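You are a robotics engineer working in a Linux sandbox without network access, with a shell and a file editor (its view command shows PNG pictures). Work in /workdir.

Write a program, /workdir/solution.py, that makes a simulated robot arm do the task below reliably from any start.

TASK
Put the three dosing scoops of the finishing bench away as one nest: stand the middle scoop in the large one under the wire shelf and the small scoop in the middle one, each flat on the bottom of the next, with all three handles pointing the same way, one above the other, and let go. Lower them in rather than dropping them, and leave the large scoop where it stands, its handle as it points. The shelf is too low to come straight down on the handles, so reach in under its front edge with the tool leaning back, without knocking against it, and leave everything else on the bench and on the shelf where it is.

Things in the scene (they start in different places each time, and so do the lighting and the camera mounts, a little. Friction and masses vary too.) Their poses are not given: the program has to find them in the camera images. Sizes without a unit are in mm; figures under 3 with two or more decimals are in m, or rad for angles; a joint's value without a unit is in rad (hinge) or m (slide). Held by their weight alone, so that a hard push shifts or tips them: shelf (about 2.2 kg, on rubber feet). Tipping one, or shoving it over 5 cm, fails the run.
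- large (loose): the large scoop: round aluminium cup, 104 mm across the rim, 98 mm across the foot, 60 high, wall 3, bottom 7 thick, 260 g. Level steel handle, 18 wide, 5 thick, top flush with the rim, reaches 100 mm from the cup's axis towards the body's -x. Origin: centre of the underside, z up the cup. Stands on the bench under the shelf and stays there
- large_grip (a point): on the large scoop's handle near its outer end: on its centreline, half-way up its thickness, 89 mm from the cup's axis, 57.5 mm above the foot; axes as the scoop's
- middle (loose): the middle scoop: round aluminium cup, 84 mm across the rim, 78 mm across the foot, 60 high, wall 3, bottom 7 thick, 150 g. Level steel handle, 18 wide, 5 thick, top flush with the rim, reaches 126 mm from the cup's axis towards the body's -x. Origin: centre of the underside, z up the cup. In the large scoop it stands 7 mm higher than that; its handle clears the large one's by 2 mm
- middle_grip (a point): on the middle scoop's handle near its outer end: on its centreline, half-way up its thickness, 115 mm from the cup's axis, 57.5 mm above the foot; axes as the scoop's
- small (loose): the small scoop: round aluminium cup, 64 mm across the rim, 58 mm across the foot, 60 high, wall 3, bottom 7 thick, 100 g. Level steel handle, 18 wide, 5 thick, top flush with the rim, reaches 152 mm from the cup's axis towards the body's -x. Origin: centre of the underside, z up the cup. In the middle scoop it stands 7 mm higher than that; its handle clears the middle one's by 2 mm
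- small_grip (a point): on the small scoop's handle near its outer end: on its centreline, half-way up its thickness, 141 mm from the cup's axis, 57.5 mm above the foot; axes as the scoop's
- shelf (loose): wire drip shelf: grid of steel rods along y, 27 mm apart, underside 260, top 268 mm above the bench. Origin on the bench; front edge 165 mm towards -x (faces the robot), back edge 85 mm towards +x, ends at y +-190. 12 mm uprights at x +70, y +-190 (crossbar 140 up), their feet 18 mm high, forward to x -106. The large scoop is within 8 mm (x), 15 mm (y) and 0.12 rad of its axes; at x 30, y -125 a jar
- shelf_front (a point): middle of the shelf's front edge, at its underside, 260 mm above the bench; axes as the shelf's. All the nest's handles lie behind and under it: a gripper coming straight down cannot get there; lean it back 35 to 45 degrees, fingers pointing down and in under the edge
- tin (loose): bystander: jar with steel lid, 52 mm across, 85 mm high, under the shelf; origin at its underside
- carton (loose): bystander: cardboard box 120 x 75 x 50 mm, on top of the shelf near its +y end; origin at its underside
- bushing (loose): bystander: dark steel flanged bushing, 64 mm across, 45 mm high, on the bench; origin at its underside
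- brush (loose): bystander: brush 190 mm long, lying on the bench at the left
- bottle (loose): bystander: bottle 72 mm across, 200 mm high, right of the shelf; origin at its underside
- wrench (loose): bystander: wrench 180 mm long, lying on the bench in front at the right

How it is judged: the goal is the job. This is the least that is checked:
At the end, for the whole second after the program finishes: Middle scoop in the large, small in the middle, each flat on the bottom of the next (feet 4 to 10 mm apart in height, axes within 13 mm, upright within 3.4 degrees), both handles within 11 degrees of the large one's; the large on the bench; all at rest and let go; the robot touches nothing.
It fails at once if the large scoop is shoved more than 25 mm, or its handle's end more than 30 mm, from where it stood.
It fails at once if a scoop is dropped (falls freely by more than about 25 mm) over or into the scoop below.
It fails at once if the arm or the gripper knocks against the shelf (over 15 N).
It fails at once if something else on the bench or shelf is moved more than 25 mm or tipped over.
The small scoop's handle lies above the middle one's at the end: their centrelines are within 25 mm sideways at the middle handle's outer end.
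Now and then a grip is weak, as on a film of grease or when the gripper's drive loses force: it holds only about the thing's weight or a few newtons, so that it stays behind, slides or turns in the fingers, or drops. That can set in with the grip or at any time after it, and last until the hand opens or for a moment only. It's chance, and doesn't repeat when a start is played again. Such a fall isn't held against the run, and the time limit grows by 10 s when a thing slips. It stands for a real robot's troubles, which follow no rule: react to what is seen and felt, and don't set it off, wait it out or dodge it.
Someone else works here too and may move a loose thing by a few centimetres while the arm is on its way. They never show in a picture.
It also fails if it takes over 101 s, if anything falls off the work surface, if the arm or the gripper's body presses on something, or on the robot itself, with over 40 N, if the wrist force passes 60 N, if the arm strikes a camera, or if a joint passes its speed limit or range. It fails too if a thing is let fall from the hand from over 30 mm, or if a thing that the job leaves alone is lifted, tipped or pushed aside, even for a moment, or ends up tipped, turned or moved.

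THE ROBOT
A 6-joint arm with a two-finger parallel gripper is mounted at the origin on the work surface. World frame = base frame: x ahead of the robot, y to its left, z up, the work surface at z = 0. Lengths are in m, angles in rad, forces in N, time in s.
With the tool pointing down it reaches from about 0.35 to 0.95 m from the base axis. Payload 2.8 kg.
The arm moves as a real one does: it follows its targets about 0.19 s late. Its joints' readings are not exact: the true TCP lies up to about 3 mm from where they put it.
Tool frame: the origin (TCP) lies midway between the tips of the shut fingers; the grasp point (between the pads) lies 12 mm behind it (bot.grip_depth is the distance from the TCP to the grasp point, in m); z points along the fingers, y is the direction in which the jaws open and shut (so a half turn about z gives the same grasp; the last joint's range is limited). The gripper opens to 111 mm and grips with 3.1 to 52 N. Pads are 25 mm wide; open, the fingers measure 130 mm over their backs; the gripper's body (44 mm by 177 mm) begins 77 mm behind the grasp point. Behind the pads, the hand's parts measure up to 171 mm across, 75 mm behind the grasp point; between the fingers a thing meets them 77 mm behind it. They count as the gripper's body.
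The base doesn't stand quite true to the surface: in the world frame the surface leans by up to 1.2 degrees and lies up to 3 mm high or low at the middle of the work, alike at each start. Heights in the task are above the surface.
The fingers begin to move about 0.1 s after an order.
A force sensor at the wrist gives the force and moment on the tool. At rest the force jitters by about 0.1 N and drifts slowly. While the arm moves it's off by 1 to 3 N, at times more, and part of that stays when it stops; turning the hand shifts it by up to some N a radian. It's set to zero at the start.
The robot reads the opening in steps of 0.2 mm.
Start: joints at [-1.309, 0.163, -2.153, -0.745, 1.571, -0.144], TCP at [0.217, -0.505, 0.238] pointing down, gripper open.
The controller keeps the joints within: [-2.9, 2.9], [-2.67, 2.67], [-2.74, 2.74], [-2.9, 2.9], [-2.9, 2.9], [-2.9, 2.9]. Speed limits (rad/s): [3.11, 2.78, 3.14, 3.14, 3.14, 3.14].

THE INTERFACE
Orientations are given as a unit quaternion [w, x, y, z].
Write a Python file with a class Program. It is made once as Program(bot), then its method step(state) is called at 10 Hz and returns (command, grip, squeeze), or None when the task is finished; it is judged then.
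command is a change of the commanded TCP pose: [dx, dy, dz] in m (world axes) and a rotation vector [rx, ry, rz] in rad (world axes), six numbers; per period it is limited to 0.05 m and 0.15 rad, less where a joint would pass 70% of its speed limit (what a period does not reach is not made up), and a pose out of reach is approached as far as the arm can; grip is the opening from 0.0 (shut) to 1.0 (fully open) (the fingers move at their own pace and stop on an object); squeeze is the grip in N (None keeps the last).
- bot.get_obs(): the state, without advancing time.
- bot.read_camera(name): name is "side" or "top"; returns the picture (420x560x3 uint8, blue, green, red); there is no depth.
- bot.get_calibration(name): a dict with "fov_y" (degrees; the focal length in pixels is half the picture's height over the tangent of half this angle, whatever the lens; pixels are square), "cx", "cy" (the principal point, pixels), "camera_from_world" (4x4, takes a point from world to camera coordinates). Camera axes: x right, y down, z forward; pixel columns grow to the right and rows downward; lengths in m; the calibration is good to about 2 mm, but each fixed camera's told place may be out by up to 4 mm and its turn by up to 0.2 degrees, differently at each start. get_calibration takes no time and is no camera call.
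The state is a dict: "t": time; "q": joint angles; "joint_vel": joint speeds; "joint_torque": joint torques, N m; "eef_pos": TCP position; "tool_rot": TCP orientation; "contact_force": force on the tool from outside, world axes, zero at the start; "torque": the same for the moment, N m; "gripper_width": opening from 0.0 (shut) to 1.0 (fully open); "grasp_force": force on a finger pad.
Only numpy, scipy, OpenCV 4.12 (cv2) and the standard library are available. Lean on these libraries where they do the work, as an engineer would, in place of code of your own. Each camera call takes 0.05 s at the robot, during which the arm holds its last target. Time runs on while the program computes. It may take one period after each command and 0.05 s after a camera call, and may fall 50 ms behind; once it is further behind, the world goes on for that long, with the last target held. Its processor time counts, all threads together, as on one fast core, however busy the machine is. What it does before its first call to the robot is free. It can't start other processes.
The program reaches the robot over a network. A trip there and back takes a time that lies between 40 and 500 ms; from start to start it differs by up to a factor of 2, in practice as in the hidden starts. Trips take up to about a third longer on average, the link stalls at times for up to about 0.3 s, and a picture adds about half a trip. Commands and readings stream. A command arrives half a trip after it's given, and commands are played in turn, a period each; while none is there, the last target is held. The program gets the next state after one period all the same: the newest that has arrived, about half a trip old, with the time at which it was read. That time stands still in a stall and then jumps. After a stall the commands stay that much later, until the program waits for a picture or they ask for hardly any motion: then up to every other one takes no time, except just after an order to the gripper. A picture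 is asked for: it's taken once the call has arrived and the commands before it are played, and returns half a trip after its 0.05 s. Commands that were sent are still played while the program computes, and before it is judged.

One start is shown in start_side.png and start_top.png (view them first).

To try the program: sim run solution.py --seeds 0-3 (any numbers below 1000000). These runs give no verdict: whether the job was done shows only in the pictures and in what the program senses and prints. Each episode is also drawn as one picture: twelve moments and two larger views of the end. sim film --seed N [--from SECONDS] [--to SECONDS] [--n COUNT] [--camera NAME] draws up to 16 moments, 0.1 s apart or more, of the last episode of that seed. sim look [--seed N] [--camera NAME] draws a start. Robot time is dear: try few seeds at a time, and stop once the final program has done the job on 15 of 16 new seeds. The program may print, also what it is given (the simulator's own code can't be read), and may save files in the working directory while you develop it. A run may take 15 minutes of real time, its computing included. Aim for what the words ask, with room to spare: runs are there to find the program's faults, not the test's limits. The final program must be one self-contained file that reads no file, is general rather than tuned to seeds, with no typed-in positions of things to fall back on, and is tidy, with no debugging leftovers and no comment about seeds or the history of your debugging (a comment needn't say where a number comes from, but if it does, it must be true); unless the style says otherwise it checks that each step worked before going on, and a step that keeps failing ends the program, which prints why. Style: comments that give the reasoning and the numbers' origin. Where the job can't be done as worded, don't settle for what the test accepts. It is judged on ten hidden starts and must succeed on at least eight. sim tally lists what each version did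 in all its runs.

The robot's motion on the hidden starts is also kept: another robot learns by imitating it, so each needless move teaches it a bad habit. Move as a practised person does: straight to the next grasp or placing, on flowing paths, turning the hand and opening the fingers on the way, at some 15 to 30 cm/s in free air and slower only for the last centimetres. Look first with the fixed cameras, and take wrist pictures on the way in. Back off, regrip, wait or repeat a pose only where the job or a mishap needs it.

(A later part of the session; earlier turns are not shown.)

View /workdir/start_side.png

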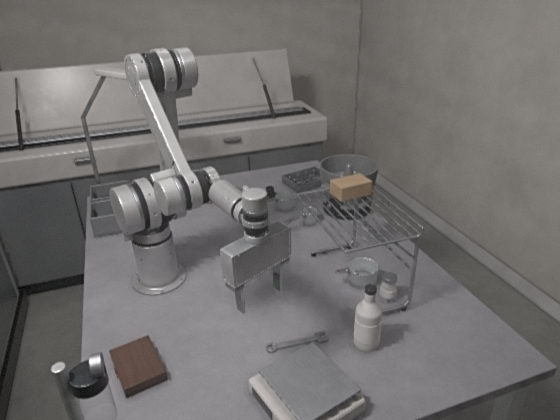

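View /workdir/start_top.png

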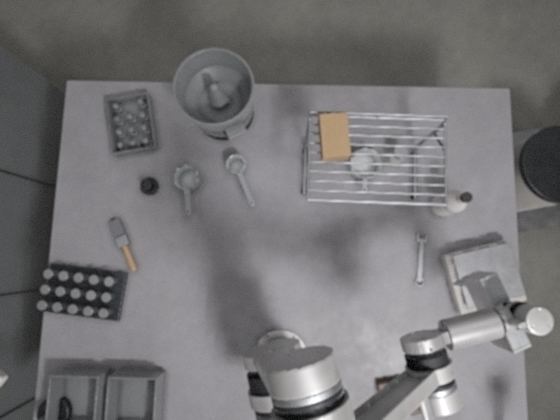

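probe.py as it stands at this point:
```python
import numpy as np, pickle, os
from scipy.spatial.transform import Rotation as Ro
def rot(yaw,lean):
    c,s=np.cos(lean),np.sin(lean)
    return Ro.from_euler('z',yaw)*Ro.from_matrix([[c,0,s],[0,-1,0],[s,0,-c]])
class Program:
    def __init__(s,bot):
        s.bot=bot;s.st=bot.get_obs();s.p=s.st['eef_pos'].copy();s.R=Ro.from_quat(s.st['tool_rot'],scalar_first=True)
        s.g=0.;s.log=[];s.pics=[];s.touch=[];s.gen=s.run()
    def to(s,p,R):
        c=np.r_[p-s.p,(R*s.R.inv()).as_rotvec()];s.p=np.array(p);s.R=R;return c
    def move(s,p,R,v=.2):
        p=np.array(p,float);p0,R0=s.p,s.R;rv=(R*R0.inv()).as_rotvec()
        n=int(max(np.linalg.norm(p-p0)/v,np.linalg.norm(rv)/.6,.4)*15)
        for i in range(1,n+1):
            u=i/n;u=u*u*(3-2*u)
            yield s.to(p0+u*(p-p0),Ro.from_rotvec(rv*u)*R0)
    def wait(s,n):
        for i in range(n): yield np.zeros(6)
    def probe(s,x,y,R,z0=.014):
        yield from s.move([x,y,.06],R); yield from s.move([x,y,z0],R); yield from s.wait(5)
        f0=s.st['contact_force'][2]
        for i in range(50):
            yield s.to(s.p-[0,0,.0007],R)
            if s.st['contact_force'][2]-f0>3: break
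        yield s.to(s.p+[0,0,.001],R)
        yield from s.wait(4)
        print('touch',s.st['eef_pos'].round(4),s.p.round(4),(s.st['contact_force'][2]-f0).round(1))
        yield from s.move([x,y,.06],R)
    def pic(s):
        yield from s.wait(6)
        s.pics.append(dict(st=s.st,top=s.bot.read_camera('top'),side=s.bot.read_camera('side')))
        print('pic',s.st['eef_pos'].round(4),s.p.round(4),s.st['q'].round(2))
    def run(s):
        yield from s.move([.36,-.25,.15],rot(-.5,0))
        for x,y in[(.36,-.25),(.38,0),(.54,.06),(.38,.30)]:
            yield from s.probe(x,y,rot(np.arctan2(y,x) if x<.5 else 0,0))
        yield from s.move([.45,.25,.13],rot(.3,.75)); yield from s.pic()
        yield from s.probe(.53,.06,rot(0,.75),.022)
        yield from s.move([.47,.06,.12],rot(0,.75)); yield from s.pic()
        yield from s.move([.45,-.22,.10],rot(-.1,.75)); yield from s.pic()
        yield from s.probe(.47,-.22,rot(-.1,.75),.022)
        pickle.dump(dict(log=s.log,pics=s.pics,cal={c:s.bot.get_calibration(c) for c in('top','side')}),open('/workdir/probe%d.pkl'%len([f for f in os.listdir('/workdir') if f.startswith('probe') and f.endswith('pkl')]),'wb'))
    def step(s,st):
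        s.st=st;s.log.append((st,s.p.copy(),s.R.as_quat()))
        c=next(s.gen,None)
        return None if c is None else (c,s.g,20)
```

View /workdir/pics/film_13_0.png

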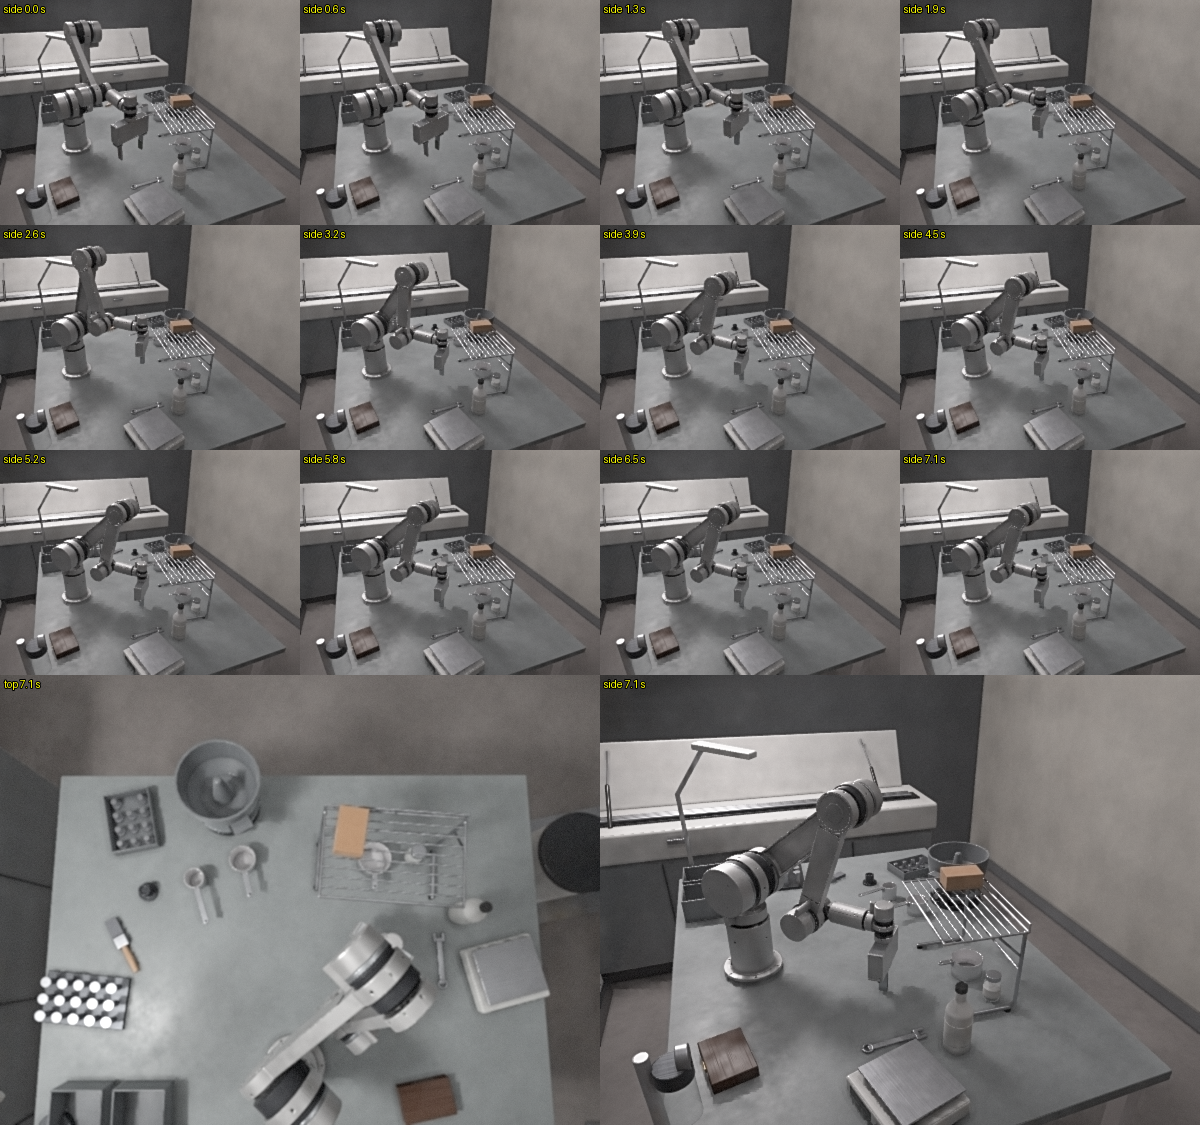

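```bash
cd /workdir; python3 - <<'E'
s=open('probe.py').read()
s=s.replace("z0=.014","z0=.008").replace("range(50)","range(80)").replace(".0007",".0002").replace("f0>3: break","f0>1.5: break")
s=s.replace("""        yield s.to(s.p+[0,0,.001],R)
        yield from s.wait(4)
""","").replace(",.022)",",.014)")
s=s.replace("        pickle.dump(","    def save(s):\n        pickle.dump(").replace("'/workdir/probe%d.pkl'%len([f for f in os.listdir('/workdir') if f.startswith('probe') and f.endswith('pkl')])","'/workdir/probe.pkl'")
s=s.replace("        c=next(s.gen,None)\n","        c=next(s.gen,None)\n        if c is None or len(s.log)%10==0: s.save()\n")
open('probe.py','w').write(s)
E
sim run probe.py --seeds 0; cp probe.pkl probe0.pkl
```

```text
seed 0: stopped at 42.34 s: the arm or the gripper's body pressed on something with over 40 N (arm forearm on table_c0) (42.34 s)
  peaks (forces smoothed over 0.04 s; joint_speed as a share of its limit): {'wrist_N': 21.8, 'joint_speed': 0.37}
  printed:
    touch [ 0.36   -0.2506 -0.0045] [ 0.36   -0.25   -0.0058] 2.4
    touch [ 0.3922 -0.0034 -0.0023] [ 0.38    0.     -0.0032] 1.6
    touch [5.522e-01 5.710e-02 3.000e-04] [ 0.54    0.06   -0.0008] 4.6
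    touch [ 0.3923  0.2966 -0.0013] [ 0.38    0.3    -0.0024] 3.5
    pic [0.462  0.2468 0.1306] [0.45 0.25 0.13] [ 0.36  1.2  -2.51 -2.87  1.53  0.04]
seed 0 drawn, picture: /workdir/pics/film_14_0.png
1 run
```

View /workdir/pics/film_14_0.png

```bash
cd /workdir; cat > kin.py <<'E'
import pickle,numpy as np,cv2
from scipy.spatial.transform import Rotation as Ro
from scipy.optimize import least_squares
np.set_printoptions(precision=4,suppress=True,linewidth=160)
d=pickle.load(open('probe0.pkl','rb'));L=d['log']
for st,p,q in L[::5]: print('%.2f'%st['t'],st['q'].round(2),st['eef_pos'],p,st['contact_force'].round(1),st['torque'].round(2))
P=d['pics'][0];cv2.imwrite('a.png',cv2.resize(np.hstack([P['top'],P['side']]),None,fx=1.7,fy=1.7))
E
python3 kin.py
```

View /workdir/a.png

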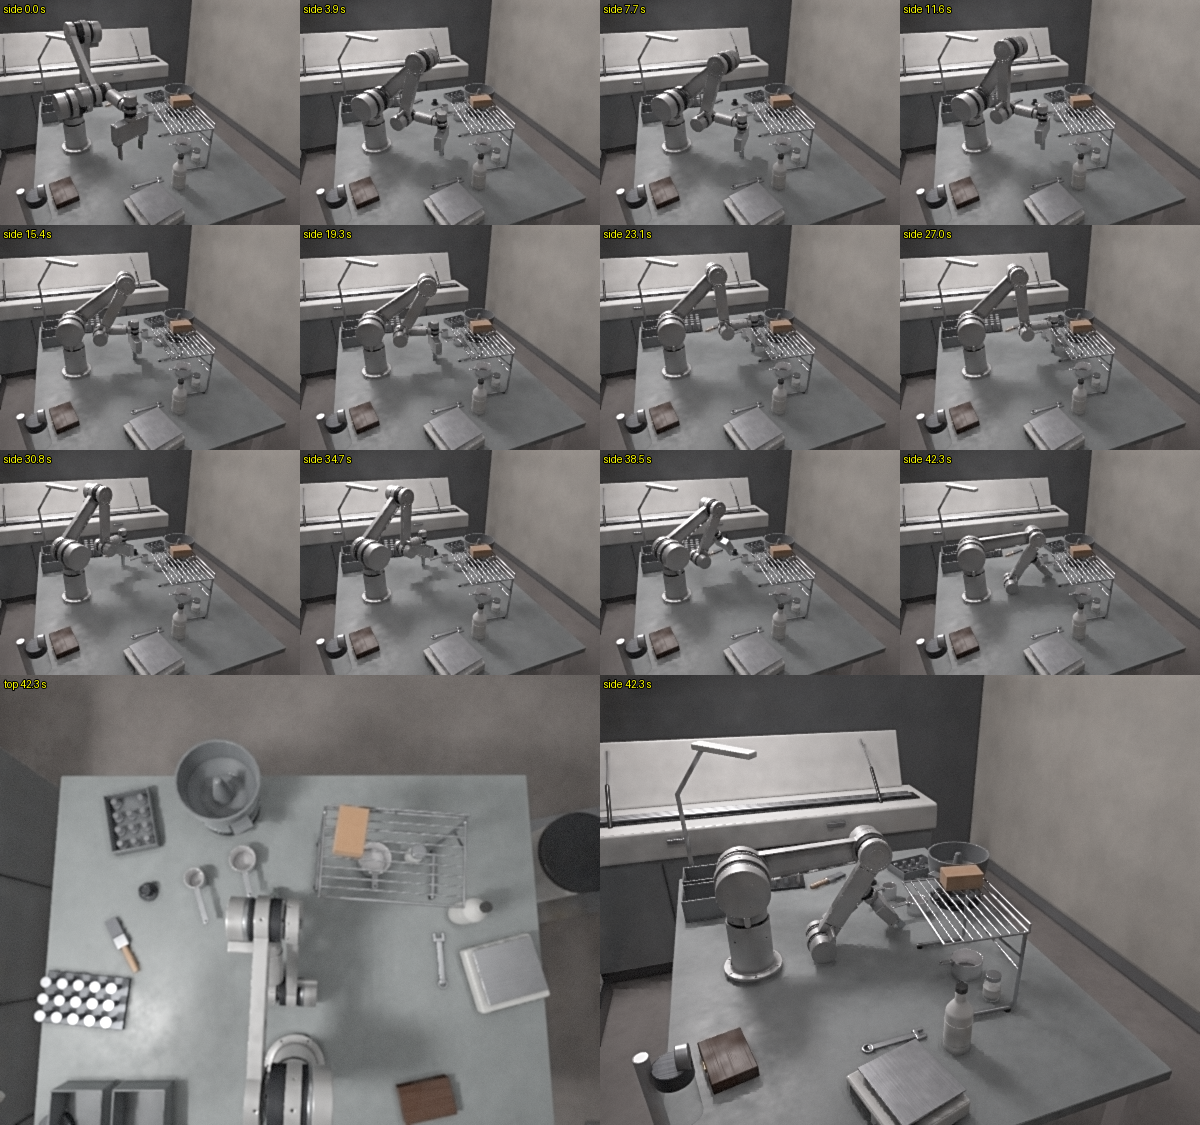

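```text
0.00 [-1.31  0.16 -2.15 -0.74  1.57 -0.14] [ 0.217  -0.5049  0.2379] [ 0.217  -0.5049  0.2379] [0. 0. 0.] [-0. -0.  0.]
0.43 [-1.3   0.16 -2.16 -0.75  1.57 -0.15] [ 0.2194 -0.501   0.2357] [ 0.2358 -0.4714  0.2263] [-0.5 -0.9  0.6] [-0.03  0.03 -0.01]
0.94 [-1.21  0.12 -2.29 -0.84  1.57 -0.21] [ 0.252  -0.4439  0.2173] [ 0.2788 -0.3948  0.1999] [-1.1 -1.6 -1.1] [-0.01  0.02  0.  ]
1.44 [-1.05  0.11 -2.44 -0.98  1.57 -0.26] [ 0.2986 -0.3612  0.1898] [ 0.3258 -0.311   0.171 ] [-0.1 -1.6 -0.5] [ 0.01  0.01 -0.02]
1.93 [-0.88  0.14 -2.53 -1.11  1.57 -0.29] [ 0.3411 -0.2866  0.1669] [ 0.3567 -0.2559  0.152 ] [1.1 0.3 0.4] [0.02 0.02 0.01]
2.44 [-0.79  0.19 -2.56 -1.19  1.57 -0.29] [ 0.3602 -0.252   0.1502] [ 0.36  -0.25   0.105] [-0.6  0.7 -0.2] [ 0.02  0.02 -0.  ]
2.94 [-0.79  0.55 -2.61 -1.58  1.57 -0.2 ] [ 0.3593 -0.2498  0.0693] [ 0.36   -0.25    0.0465] [ 0.8  1.  -1. ] [ 0.01 -0.01 -0.01]
3.44 [-0.79  0.77 -2.6  -1.79  1.57 -0.19] [ 0.3567 -0.2471  0.0224] [ 0.36  -0.25   0.008] [-0.6  0.   0.7] [-0.01  0.02 -0.  ]
3.94 [-0.79  0.83 -2.59 -1.85  1.57 -0.18] [ 0.36   -0.2505  0.0096] [ 0.36   -0.25    0.0078] [-0.7  0.4 -0.5] [0.01 0.02 0.01]
4.43 [-0.79  0.84 -2.59 -1.85  1.57 -0.18] [ 0.36   -0.2505  0.008 ] [ 0.36   -0.25    0.0068] [-0.6  0.3 -0.3] [ 0.    0.01 -0.02]
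4.94 [-0.79  0.84 -2.58 -1.86  1.57 -0.18] [ 0.3603 -0.2501  0.007 ] [ 0.36   -0.25    0.0058] [-0.3  0.1  0.1] [0.   0.04 0.  ]
5.44 [-0.79  0.84 -2.58 -1.86  1.57 -0.18] [ 0.3603 -0.2501  0.006 ] [ 0.36   -0.25    0.0048] [-0.8  0.1  0.2] [0.   0.04 0.01]
5.94 [-0.79  0.85 -2.58 -1.86  1.57 -0.18] [ 0.3603 -0.2501  0.005 ] [ 0.36   -0.25    0.0038] [-0.3  0.  -0.2] [0.01 0.02 0.  ]
6.44 [-0.79  0.85 -2.58 -1.87  1.57 -0.18] [ 0.3603 -0.2501  0.004 ] [ 0.36   -0.25    0.0028] [-0.5  0.2 -0.3] [0.01 0.   0.01]
6.94 [-0.79  0.86 -2.58 -1.87  1.57 -0.18] [ 0.3603 -0.2501  0.003 ] [ 0.36   -0.25    0.0018] [-0.5  0.3 -0. ] [0.02 0.03 0.02]
7.44 [-0.79  0.86 -2.58 -1.87  1.57 -0.18] [ 0.3603 -0.2501  0.002 ] [ 0.36   -0.25    0.0008] [-0.6  0.3 -0.2] [0.02 0.02 0.  ]
7.94 [-0.79  0.87 -2.58 -1.88  1.57 -0.18] [ 0.3603 -0.2501  0.001 ] [ 0.36   -0.25   -0.0002] [-0.   0.7  0.1] [ 0.02 -0.01  0.02]
8.44 [-0.79  0.87 -2.58 -1.88  1.57 -0.18] [ 0.36   -0.2506 -0.    ] [ 0.36   -0.25   -0.0012] [-0.6  0.2  0.1] [ 0.01  0.03 -0.  ]
8.94 [-0.79  0.87 -2.58 -1.88  1.57 -0.18] [ 0.36   -0.2506 -0.001 ] [ 0.36   -0.25   -0.0022] [-0.3  0.   0. ] [-0.  0.  0.]
9.44 [-0.79  0.88 -2.58 -1.89  1.57 -0.18] [ 0.36   -0.2506 -0.002 ] [ 0.36   -0.25   -0.0032] [-0.6  0.1  0.6] [ 0.01 -0.01  0.  ]
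9.94 [-0.79  0.88 -2.58 -1.89  1.57 -0.18] [ 0.36   -0.2506 -0.0029] [ 0.36   -0.25   -0.0042] [-0.3 -0.   0. ] [-0.02  0.01 -0.  ]
10.43 [-0.79  0.89 -2.58 -1.89  1.57 -0.18] [ 0.36   -0.2506 -0.0039] [ 0.36   -0.25   -0.0052] [-0.2 -0.2  0.1] [-0.01  0.01  0.01]
10.94 [-0.79  0.89 -2.58 -1.9   1.57 -0.18] [ 0.36   -0.2506 -0.0046] [ 0.36   -0.25    0.0113] [-6.4  5.4 12.7] [1.14 1.17 0.05]
11.44 [-0.79  0.71 -2.59 -1.74  1.57 -0.18] [ 0.3634 -0.2541  0.0376] [ 0.3602 -0.2478  0.06  ] [-0.4 -1.4 -2.2] [0.   0.01 0.02]
11.94 [-0.76  0.6  -2.63 -1.65  1.57 -0.19] [ 0.3599 -0.2326  0.0574] [ 0.3652 -0.1852  0.06  ] [ 0.8 -0.6 -0.8] [-0.02  0.02 -0.01]
12.44 [-0.59  0.62 -2.72 -1.78  1.57 -0.22] [ 0.3697 -0.1519  0.0624] [ 0.3733 -0.084   0.06  ] [-2.5  0.8  1.1] [-0.01  0.01  0.02]
12.94 [-0.35  0.62 -2.74 -1.79  1.57 -0.22] [ 0.3882 -0.0557  0.0614] [ 0.3793 -0.0086  0.06  ] [-0.4 -0.6 -0.2] [-0.01  0.01  0.01]
13.44 [-0.22  0.62 -2.74 -1.79  1.57 -0.21] [ 0.3916 -0.0045  0.0608] [0.38  0.    0.034] [-1.   0.7  0.9] [0.01 0.02 0.01]
13.94 [-0.21  0.87 -2.72 -2.    1.57 -0.21] [ 0.3875 -0.0022  0.0143] [0.38  0.    0.008] [-1.9 -0.2 -0.4] [0.01 0.03 0.01]
14.44 [-0.21  0.91 -2.71 -2.05  1.57 -0.21] [ 0.3926 -0.0035  0.0095] [0.38   0.     0.0076] [-0.6 -0.1 -0.3] [-0.01  0.01 -0.01]
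14.93 [-0.21  0.92 -2.71 -2.05  1.57 -0.21] [ 0.3921 -0.0031  0.0075] [0.38   0.     0.0066] [-0.6 -0.3 -0.3] [-0.01  0.01 -0.  ]
15.44 [-0.21  0.92 -2.71 -2.06  1.57 -0.21] [ 0.3921 -0.0031  0.0065] [0.38   0.     0.0056] [-0.8 -0.3  0. ] [-0.    0.03 -0.  ]
15.94 [-0.21  0.93 -2.71 -2.06  1.57 -0.21] [ 0.3921 -0.0031  0.0055] [0.38   0.     0.0046] [-0.6  0.1 -0.2] [-0.    0.02 -0.01]
16.40 [-0.21  0.93 -2.71 -2.06  1.57 -0.21] [ 0.3921 -0.0031  0.0046] [0.38   0.     0.0036] [-1.  -0.3  0. ] [0.01 0.04 0.  ]
16.94 [-0.21  0.94 -2.71 -2.07  1.57 -0.21] [ 0.3921 -0.0031  0.0035] [0.38   0.     0.0026] [-0.8 -0.2 -0.2] [-0.01  0.02  0.  ]
17.44 [-0.21  0.94 -2.71 -2.07  1.57 -0.21] [ 0.3921 -0.0031  0.0025] [0.38   0.     0.0016] [-0.6 -0.4 -0.3] [-0.03  0.03  0.  ]
17.94 [-0.21  0.95 -2.71 -2.08  1.57 -0.21] [ 0.3921 -0.0031  0.0015] [0.38   0.     0.0006] [-0.8 -0.1 -0.1] [0.   0.01 0.02]
18.44 [-0.21  0.95 -2.7  -2.08  1.57 -0.21] [ 0.3921 -0.0031  0.0005] [ 0.38    0.     -0.0004] [-0.6 -0.1 -0.1] [0.01 0.03 0.02]
18.93 [-0.21  0.96 -2.7  -2.08  1.57 -0.21] [ 0.3921 -0.003  -0.0005] [ 0.38    0.     -0.0014] [-0.4 -0.  -0.4] [ 0.01 -0.    0.02]
19.44 [-0.21  0.96 -2.7  -2.09  1.57 -0.21] [ 0.3922 -0.0034 -0.0015] [ 0.38    0.     -0.0024] [-0.6  0.  -0.2] [-0.    0.01 -0.01]
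19.94 [-0.21  0.97 -2.7  -2.09  1.57 -0.21] [ 0.3922 -0.0034 -0.0023] [0.38   0.     0.0015] [-3.4  0.5  5.7] [0.1  0.56 0.02]
20.44 [-0.21  0.84 -2.72 -1.98  1.57 -0.21] [ 0.395  -0.004   0.0218] [0.38 0.   0.06] [-0.7  1.   0.5] [0.   0.01 0.  ]
20.94 [-0.2   0.62 -2.71 -1.75  1.57 -0.19] [ 0.4018 -0.0015  0.0577] [0.4402 0.0226 0.06  ] [-2.1 -1.6 -0.4] [-0.02  0.04  0.01]
21.44 [-0.11  0.6  -2.46 -1.49  1.57 -0.1 ] [0.4859 0.0281 0.0597] [0.5281 0.0556 0.06  ] [-1.9 -0.3  0.9] [-0.    0.03  0.02]
21.94 [-0.05  0.63 -2.27 -1.33  1.57 -0.04] [0.5499 0.0531 0.0605] [0.54  0.06  0.034] [-0.   0.7  0.9] [ 0.01  0.02 -0.01]
22.44 [-0.04  0.77 -2.25 -1.44  1.57 -0.04] [0.5495 0.0562 0.013 ] [0.54  0.06  0.008] [-1.1  0.6 -0.7] [0.01 0.01 0.03]
22.94 [-0.04  0.79 -2.25 -1.46  1.57 -0.04] [0.5523 0.0571 0.0088] [0.54   0.06   0.0076] [-0.6  0.3  0.1] [-0.01  0.02  0.02]
23.44 [-0.04  0.79 -2.25 -1.46  1.57 -0.04] [0.552  0.0571 0.0074] [0.54   0.06   0.0066] [-0.8  0.3 -0.1] [-0.01  0.02 -0.01]
23.94 [-0.04  0.8  -2.25 -1.47  1.57 -0.04] [0.5521 0.0571 0.0065] [0.54   0.06   0.0056] [-0.2 -0.   0.1] [-0.    0.02 -0.01]
24.44 [-0.04  0.8  -2.25 -1.47  1.57 -0.04] [0.5521 0.0571 0.0055] [0.54   0.06   0.0046] [-0.6 -0.4  0.1] [-0.    0.   -0.01]
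24.94 [-0.04  0.8  -2.25 -1.47  1.57 -0.04] [0.5521 0.0571 0.0045] [0.54   0.06   0.0036] [-0.6  0.1 -0.2] [0.   0.02 0.01]
25.44 [-0.04  0.81 -2.25 -1.47  1.57 -0.04] [0.5521 0.0571 0.0035] [0.54   0.06   0.0026] [-0.7 -0.  -0.1] [-0.01  0.02  0.02]
25.94 [-0.04  0.81 -2.25 -1.48  1.57 -0.04] [0.5521 0.0571 0.0025] [0.54   0.06   0.0016] [-0.5 -0.2  0.1] [ 0.02  0.02 -0.  ]
26.43 [-0.04  0.81 -2.25 -1.48  1.57 -0.04] [0.5521 0.0571 0.0015] [0.54   0.06   0.0006] [-0.6 -0.4  0.1] [-0.    0.01  0.  ]
26.92 [-0.04  0.81 -2.24 -1.48  1.57 -0.04] [0.5521 0.0571 0.0006] [ 0.54    0.06   -0.0004] [-0.7 -0.3 -0. ] [-0.02  0.02  0.02]
27.44 [-0.04  0.82 -2.24 -1.48  1.57 -0.04] [0.5522 0.0571 0.0001] [0.54   0.06   0.0296] [-13.2  -0.1  15. ] [0.   2.41 0.02]
27.93 [-0.04  0.7  -2.25 -1.39  1.57 -0.04] [0.5571 0.0569 0.0393] [0.5359 0.0661 0.06  ] [-1.5 -1.9 -0.6] [-0.    0.03  0.01]
28.42 [-0.03  0.63 -2.28 -1.33  1.57 -0.05] [0.5443 0.0639 0.0575] [0.4985 0.1222 0.06  ] [-2.1 -0.9  1.2] [-0.02 -0.01  0.02]
28.94 [ 0.09  0.61 -2.36 -1.39  1.57 -0.1 ] [0.5068 0.1251 0.0601] [0.443  0.2055 0.06  ] [0.2 0.6 0.9] [-0.03 -0.    0.02]
29.44 [ 0.27  0.6  -2.43 -1.45  1.57 -0.15] [0.4527 0.2062 0.0601] [0.3952 0.2772 0.06  ] [-0.5  0.1  1.6] [-0.    0.02 -0.01]
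29.94 [ 0.43  0.59 -2.45 -1.47  1.57 -0.17] [0.4061 0.2757 0.0602] [0.38   0.3    0.0561] [-0.1  1.  -0.9] [-0.   -0.    0.02]
30.44 [ 0.49  0.61 -2.45 -1.5   1.57 -0.18] [0.3936 0.297  0.0573] [0.38  0.3   0.008] [ 0.2 -1.2  0.5] [ 0.    0.02 -0.  ]
30.94 [ 0.49  0.78 -2.44 -1.64  1.57 -0.18] [0.3903 0.2953 0.0087] [0.38  0.3   0.008] [-1.2 -1.   0.7] [-0.02  0.01  0.02]
31.44 [ 0.49  0.79 -2.43 -1.64  1.57 -0.18] [0.392  0.2969 0.0083] [0.38  0.3   0.007] [-0.7 -0.6  0.3] [-0.    0.03  0.  ]
31.94 [ 0.49  0.79 -2.43 -1.65  1.57 -0.18] [0.392 0.297 0.007] [0.38  0.3   0.006] [-0.6 -0.3 -0. ] [-0.01  0.01 -0.01]
32.44 [ 0.49  0.8  -2.43 -1.65  1.57 -0.18] [0.392  0.2969 0.006 ] [0.38  0.3   0.005] [-0.7 -0.3  0.3] [0.02 0.02 0.01]
32.94 [ 0.49  0.8  -2.43 -1.65  1.57 -0.18] [0.392  0.2969 0.005 ] [0.38  0.3   0.004] [-1.  -0.4  0.1] [-0.02  0.01  0.01]
33.44 [ 0.49  0.8  -2.43 -1.66  1.57 -0.18] [0.392  0.2969 0.004 ] [0.38  0.3   0.003] [-0.6 -0.3  0.5] [-0.01  0.02  0.02]
33.94 [ 0.49  0.81 -2.43 -1.66  1.57 -0.18] [0.392  0.2969 0.003 ] [0.38  0.3   0.002] [-0.7 -0.3  0.2] [-0.    0.02  0.01]
34.44 [ 0.49  0.81 -2.43 -1.66  1.57 -0.18] [0.3919 0.2971 0.002 ] [0.38  0.3   0.001] [-0.6 -0.6  0.1] [-0.01 -0.01 -0.  ]
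34.94 [ 0.49  0.81 -2.43 -1.67  1.57 -0.18] [0.3919 0.2971 0.001 ] [0.38 0.3  0.  ] [-0.5 -0.5  0. ] [-0.02 -0.    0.02]
35.44 [ 0.49  0.82 -2.43 -1.67  1.57 -0.18] [ 0.3919  0.2971 -0.    ] [ 0.38   0.3   -0.001] [-0.8 -0.7  0.1] [-0.02  0.01  0.02]
35.94 [ 0.49  0.82 -2.43 -1.67  1.57 -0.18] [ 0.3922  0.2966 -0.001 ] [ 0.38   0.3   -0.002] [-1.  -0.7  0.2] [-0.01  0.02  0.01]
36.44 [ 0.49  0.82 -2.43 -1.68  1.57 -0.18] [ 0.3924  0.2966 -0.0014] [0.38   0.3    0.0288] [-12.1  -7.   17.9] [-1.29  2.24 -0.01]
36.94 [ 0.49  0.66 -2.44 -1.53  1.57 -0.18] [0.3973 0.2992 0.0461] [0.382  0.2986 0.062 ] [-0.  -0.2  0.2] [-0.01  0.01  0.02]
37.43 [ 0.48  0.61 -2.48 -1.57  1.57 -0.17] [0.3984 0.2942 0.0674] [0.3997 0.2859 0.0797] [-0.3 -0.6 -0.3] [-0.03  0.05 -0.01]
37.93 [ 0.43  0.77 -2.56 -2.03  1.57 -0.11] [0.4192 0.2799 0.0871] [0.4254 0.2676 0.1054] [-1.6 -0.6  1. ] [-0.09  0.19 -0.  ]
38.44 [ 0.38  1.03 -2.58 -2.57  1.56 -0.03] [0.4414 0.2599 0.1101] [0.4457 0.253  0.1257] [-0.1 -1.   0.6] [-0.16  0.36  0.  ]
38.94 [ 0.36  1.18 -2.52 -2.84  1.54  0.03] [0.4582 0.2478 0.1266] [0.45 0.25 0.13] [ 0.2  0.3 -0.9] [-0.14  0.46 -0.  ]
39.98 [ 0.36  1.2  -2.51 -2.87  1.53  0.04] [0.4621 0.2467 0.1302] [0.4509 0.2479 0.1292] [-0.6  0.1 -0.4] [-0.13  0.46  0.01]
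40.48 [ 0.31  1.22 -2.5  -2.89  1.54  0.03] [0.4701 0.2286 0.1237] [0.4753 0.1899 0.1079] [ 0.4 -0.2 -0.6] [-0.12  0.46  0.02]
40.98 [ 0.14  1.29 -2.44 -2.9   1.57 -0.  ] [0.5068 0.1537 0.0967] [0.5114 0.1041 0.0762] [-0.9 -1.8 -1.1] [-0.08  0.46  0.  ]
```

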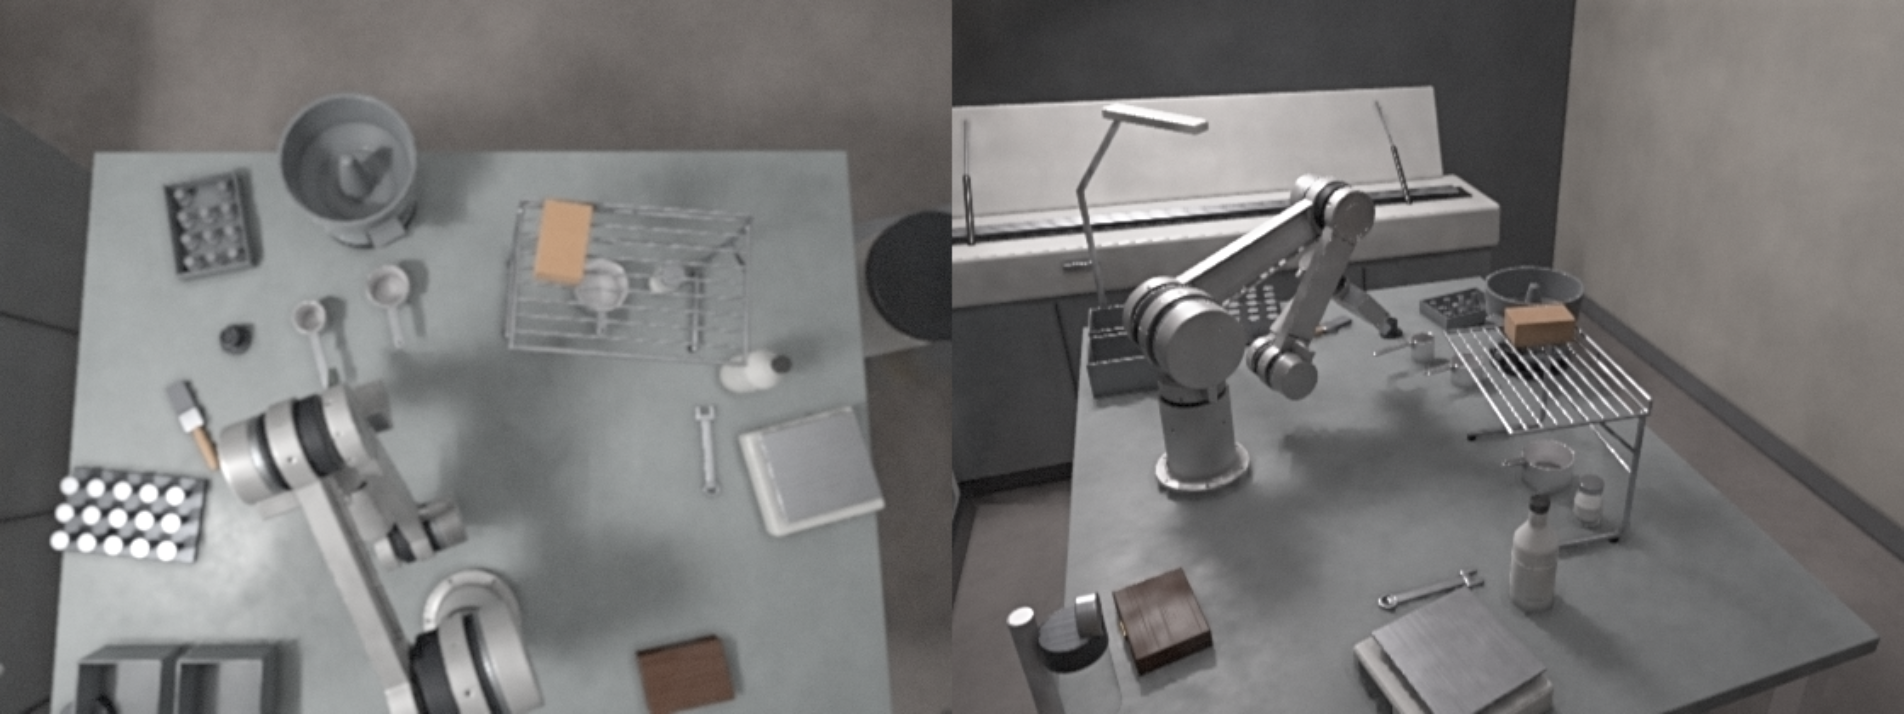

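```bash
cd /workdir; cat > kin.py <<'E'
import pickle,numpy as np,cv2
from scipy.spatial.transform import Rotation as Ro
from scipy.optimize import least_squares
np.set_printoptions(precision=4,suppress=True,linewidth=160)
d=pickle.load(open('probe0.pkl','rb'));L=d['log']
Q=np.array([l[0]['q'] for l in L]);P=np.array([l[0]['eef_pos'] for l in L]);R=Ro.from_quat([l[0]['tool_rot'] for l in L],scalar_first=True)
def fk(q,x,s5=1,s6=1):
    h,a2,a3,d4,d5,d6,o=x
    Rz=Ro.from_euler('z',q[:,0]);Y=lambda a:Rz*Ro.from_euler('y',a)
    e=np.array([0,0,h])+Y(q[:,1]).apply([0,0,a2])+Rz.apply([o,0,0])
    w=e+Y(q[:,1]-q[:,2]).apply([0,0,a3])+Rz.apply([0,d4,0])
    R4=Y(q[:,1]-q[:,2]+q[:,3])
    c=w+R4.apply([0,0,d5])
    R5=R4*Ro.from_euler('z',s5*(q[:,4]-np.pi/2))
    R6=R5*Ro.from_matrix([[0,0,1],[0,-1,0],[1,0,0]])*Ro.from_euler('z',s6*q[:,5])
    return c+R6.apply([0,0,d6]),R6
for s5 in(1,-1):
  for s6 in(1,-1):
    r=least_squares(lambda x:(fk(Q,x,s5,s6)[0]-P).ravel(),[.2,.4,.4,.1,.2,.25,0])
    e=(fk(Q,r.x,s5,s6)[1].inv()*R).as_rotvec()
    print(s5,s6,r.x,np.abs(r.fun).max(),e.mean(0),e.std(0))
for st,p,q in L[-12:]: print(st['t'],st['q'],st['eef_pos'],p)
E
python3 kin.py
```

```text
1 1 [0.2974 0.4161 0.3506 0.0791 0.2192 0.2319 0.    ] 3.460753905670799e-11 [-0. -0. -0.] [0. 0. 0.]
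1 -1 [0.2974 0.4161 0.3506 0.0791 0.2192 0.2319 0.    ] 3.465078224351714e-11 [-0.      0.     -0.3028] [0.     0.     0.1521]
-1 1 [0.2965 0.4161 0.3504 0.0783 0.2192 0.2311 0.    ] 0.015460217443370367 [-0.0037 -0.0001 -0.    ] [0.0136 0.0006 0.    ]
-1 -1 [0.2965 0.4161 0.3504 0.0783 0.2192 0.2311 0.    ] 0.015460217436305185 [-0.0037  0.     -0.3028] [0.0136 0.     0.1521]
40.2833 [ 0.3476  1.2015 -2.5041 -2.8793  1.5331  0.041 ] [0.4639 0.2429 0.1294] [0.4625 0.2203 0.1191]
40.3833 [ 0.3337  1.2104 -2.5016 -2.8858  1.5347  0.0375] [0.4665 0.2366 0.1272] [0.4686 0.2059 0.1138]
40.475 [ 0.3145  1.2219 -2.4975 -2.8921  1.5399  0.0327] [0.4701 0.2286 0.1237] [0.4753 0.1899 0.1079]
40.5833 [ 0.2853  1.2361 -2.4897 -2.8965  1.5463  0.0258] [0.4763 0.2162 0.1187] [0.4825 0.1727 0.1015]
40.6833 [ 0.2536  1.2486 -2.4798 -2.8982  1.5524  0.0191] [0.4834 0.2027 0.114 ] [0.49  0.155 0.095]
40.7833 [ 0.2188  1.2617 -2.4677 -2.8988  1.5591  0.0117] [0.4912 0.1875 0.1089] [0.4975 0.1373 0.0885]
40.8833 [ 0.1816  1.2765 -2.4538 -2.899   1.566   0.004 ] [0.4991 0.171  0.103 ] [0.5047 0.1201 0.0821]
40.9833 [ 0.1434  1.292  -2.4383 -2.8989  1.5731 -0.0039] [0.5068 0.1537 0.0967] [0.5114 0.1041 0.0762]
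41.0833 [ 0.1056  1.3072 -2.4217 -2.8989  1.5798 -0.0113] [0.5143 0.1362 0.0908] [0.5175 0.0897 0.0709]
41.1833 [ 0.0696  1.3209 -2.4041 -2.899   1.5859 -0.0179] [0.5214 0.1192 0.0858] [0.5226 0.0775 0.0665]
41.2833 [ 0.0367  1.3323 -2.3864 -2.8962  1.5911 -0.0237] [0.528  0.1033 0.0811] [0.5266 0.0682 0.063 ]
41.3833 [ 0.0078  1.3415 -2.3695 -2.8859  1.5957 -0.0286] [0.5339 0.0891 0.0752] [0.5291 0.0621 0.0608]
```

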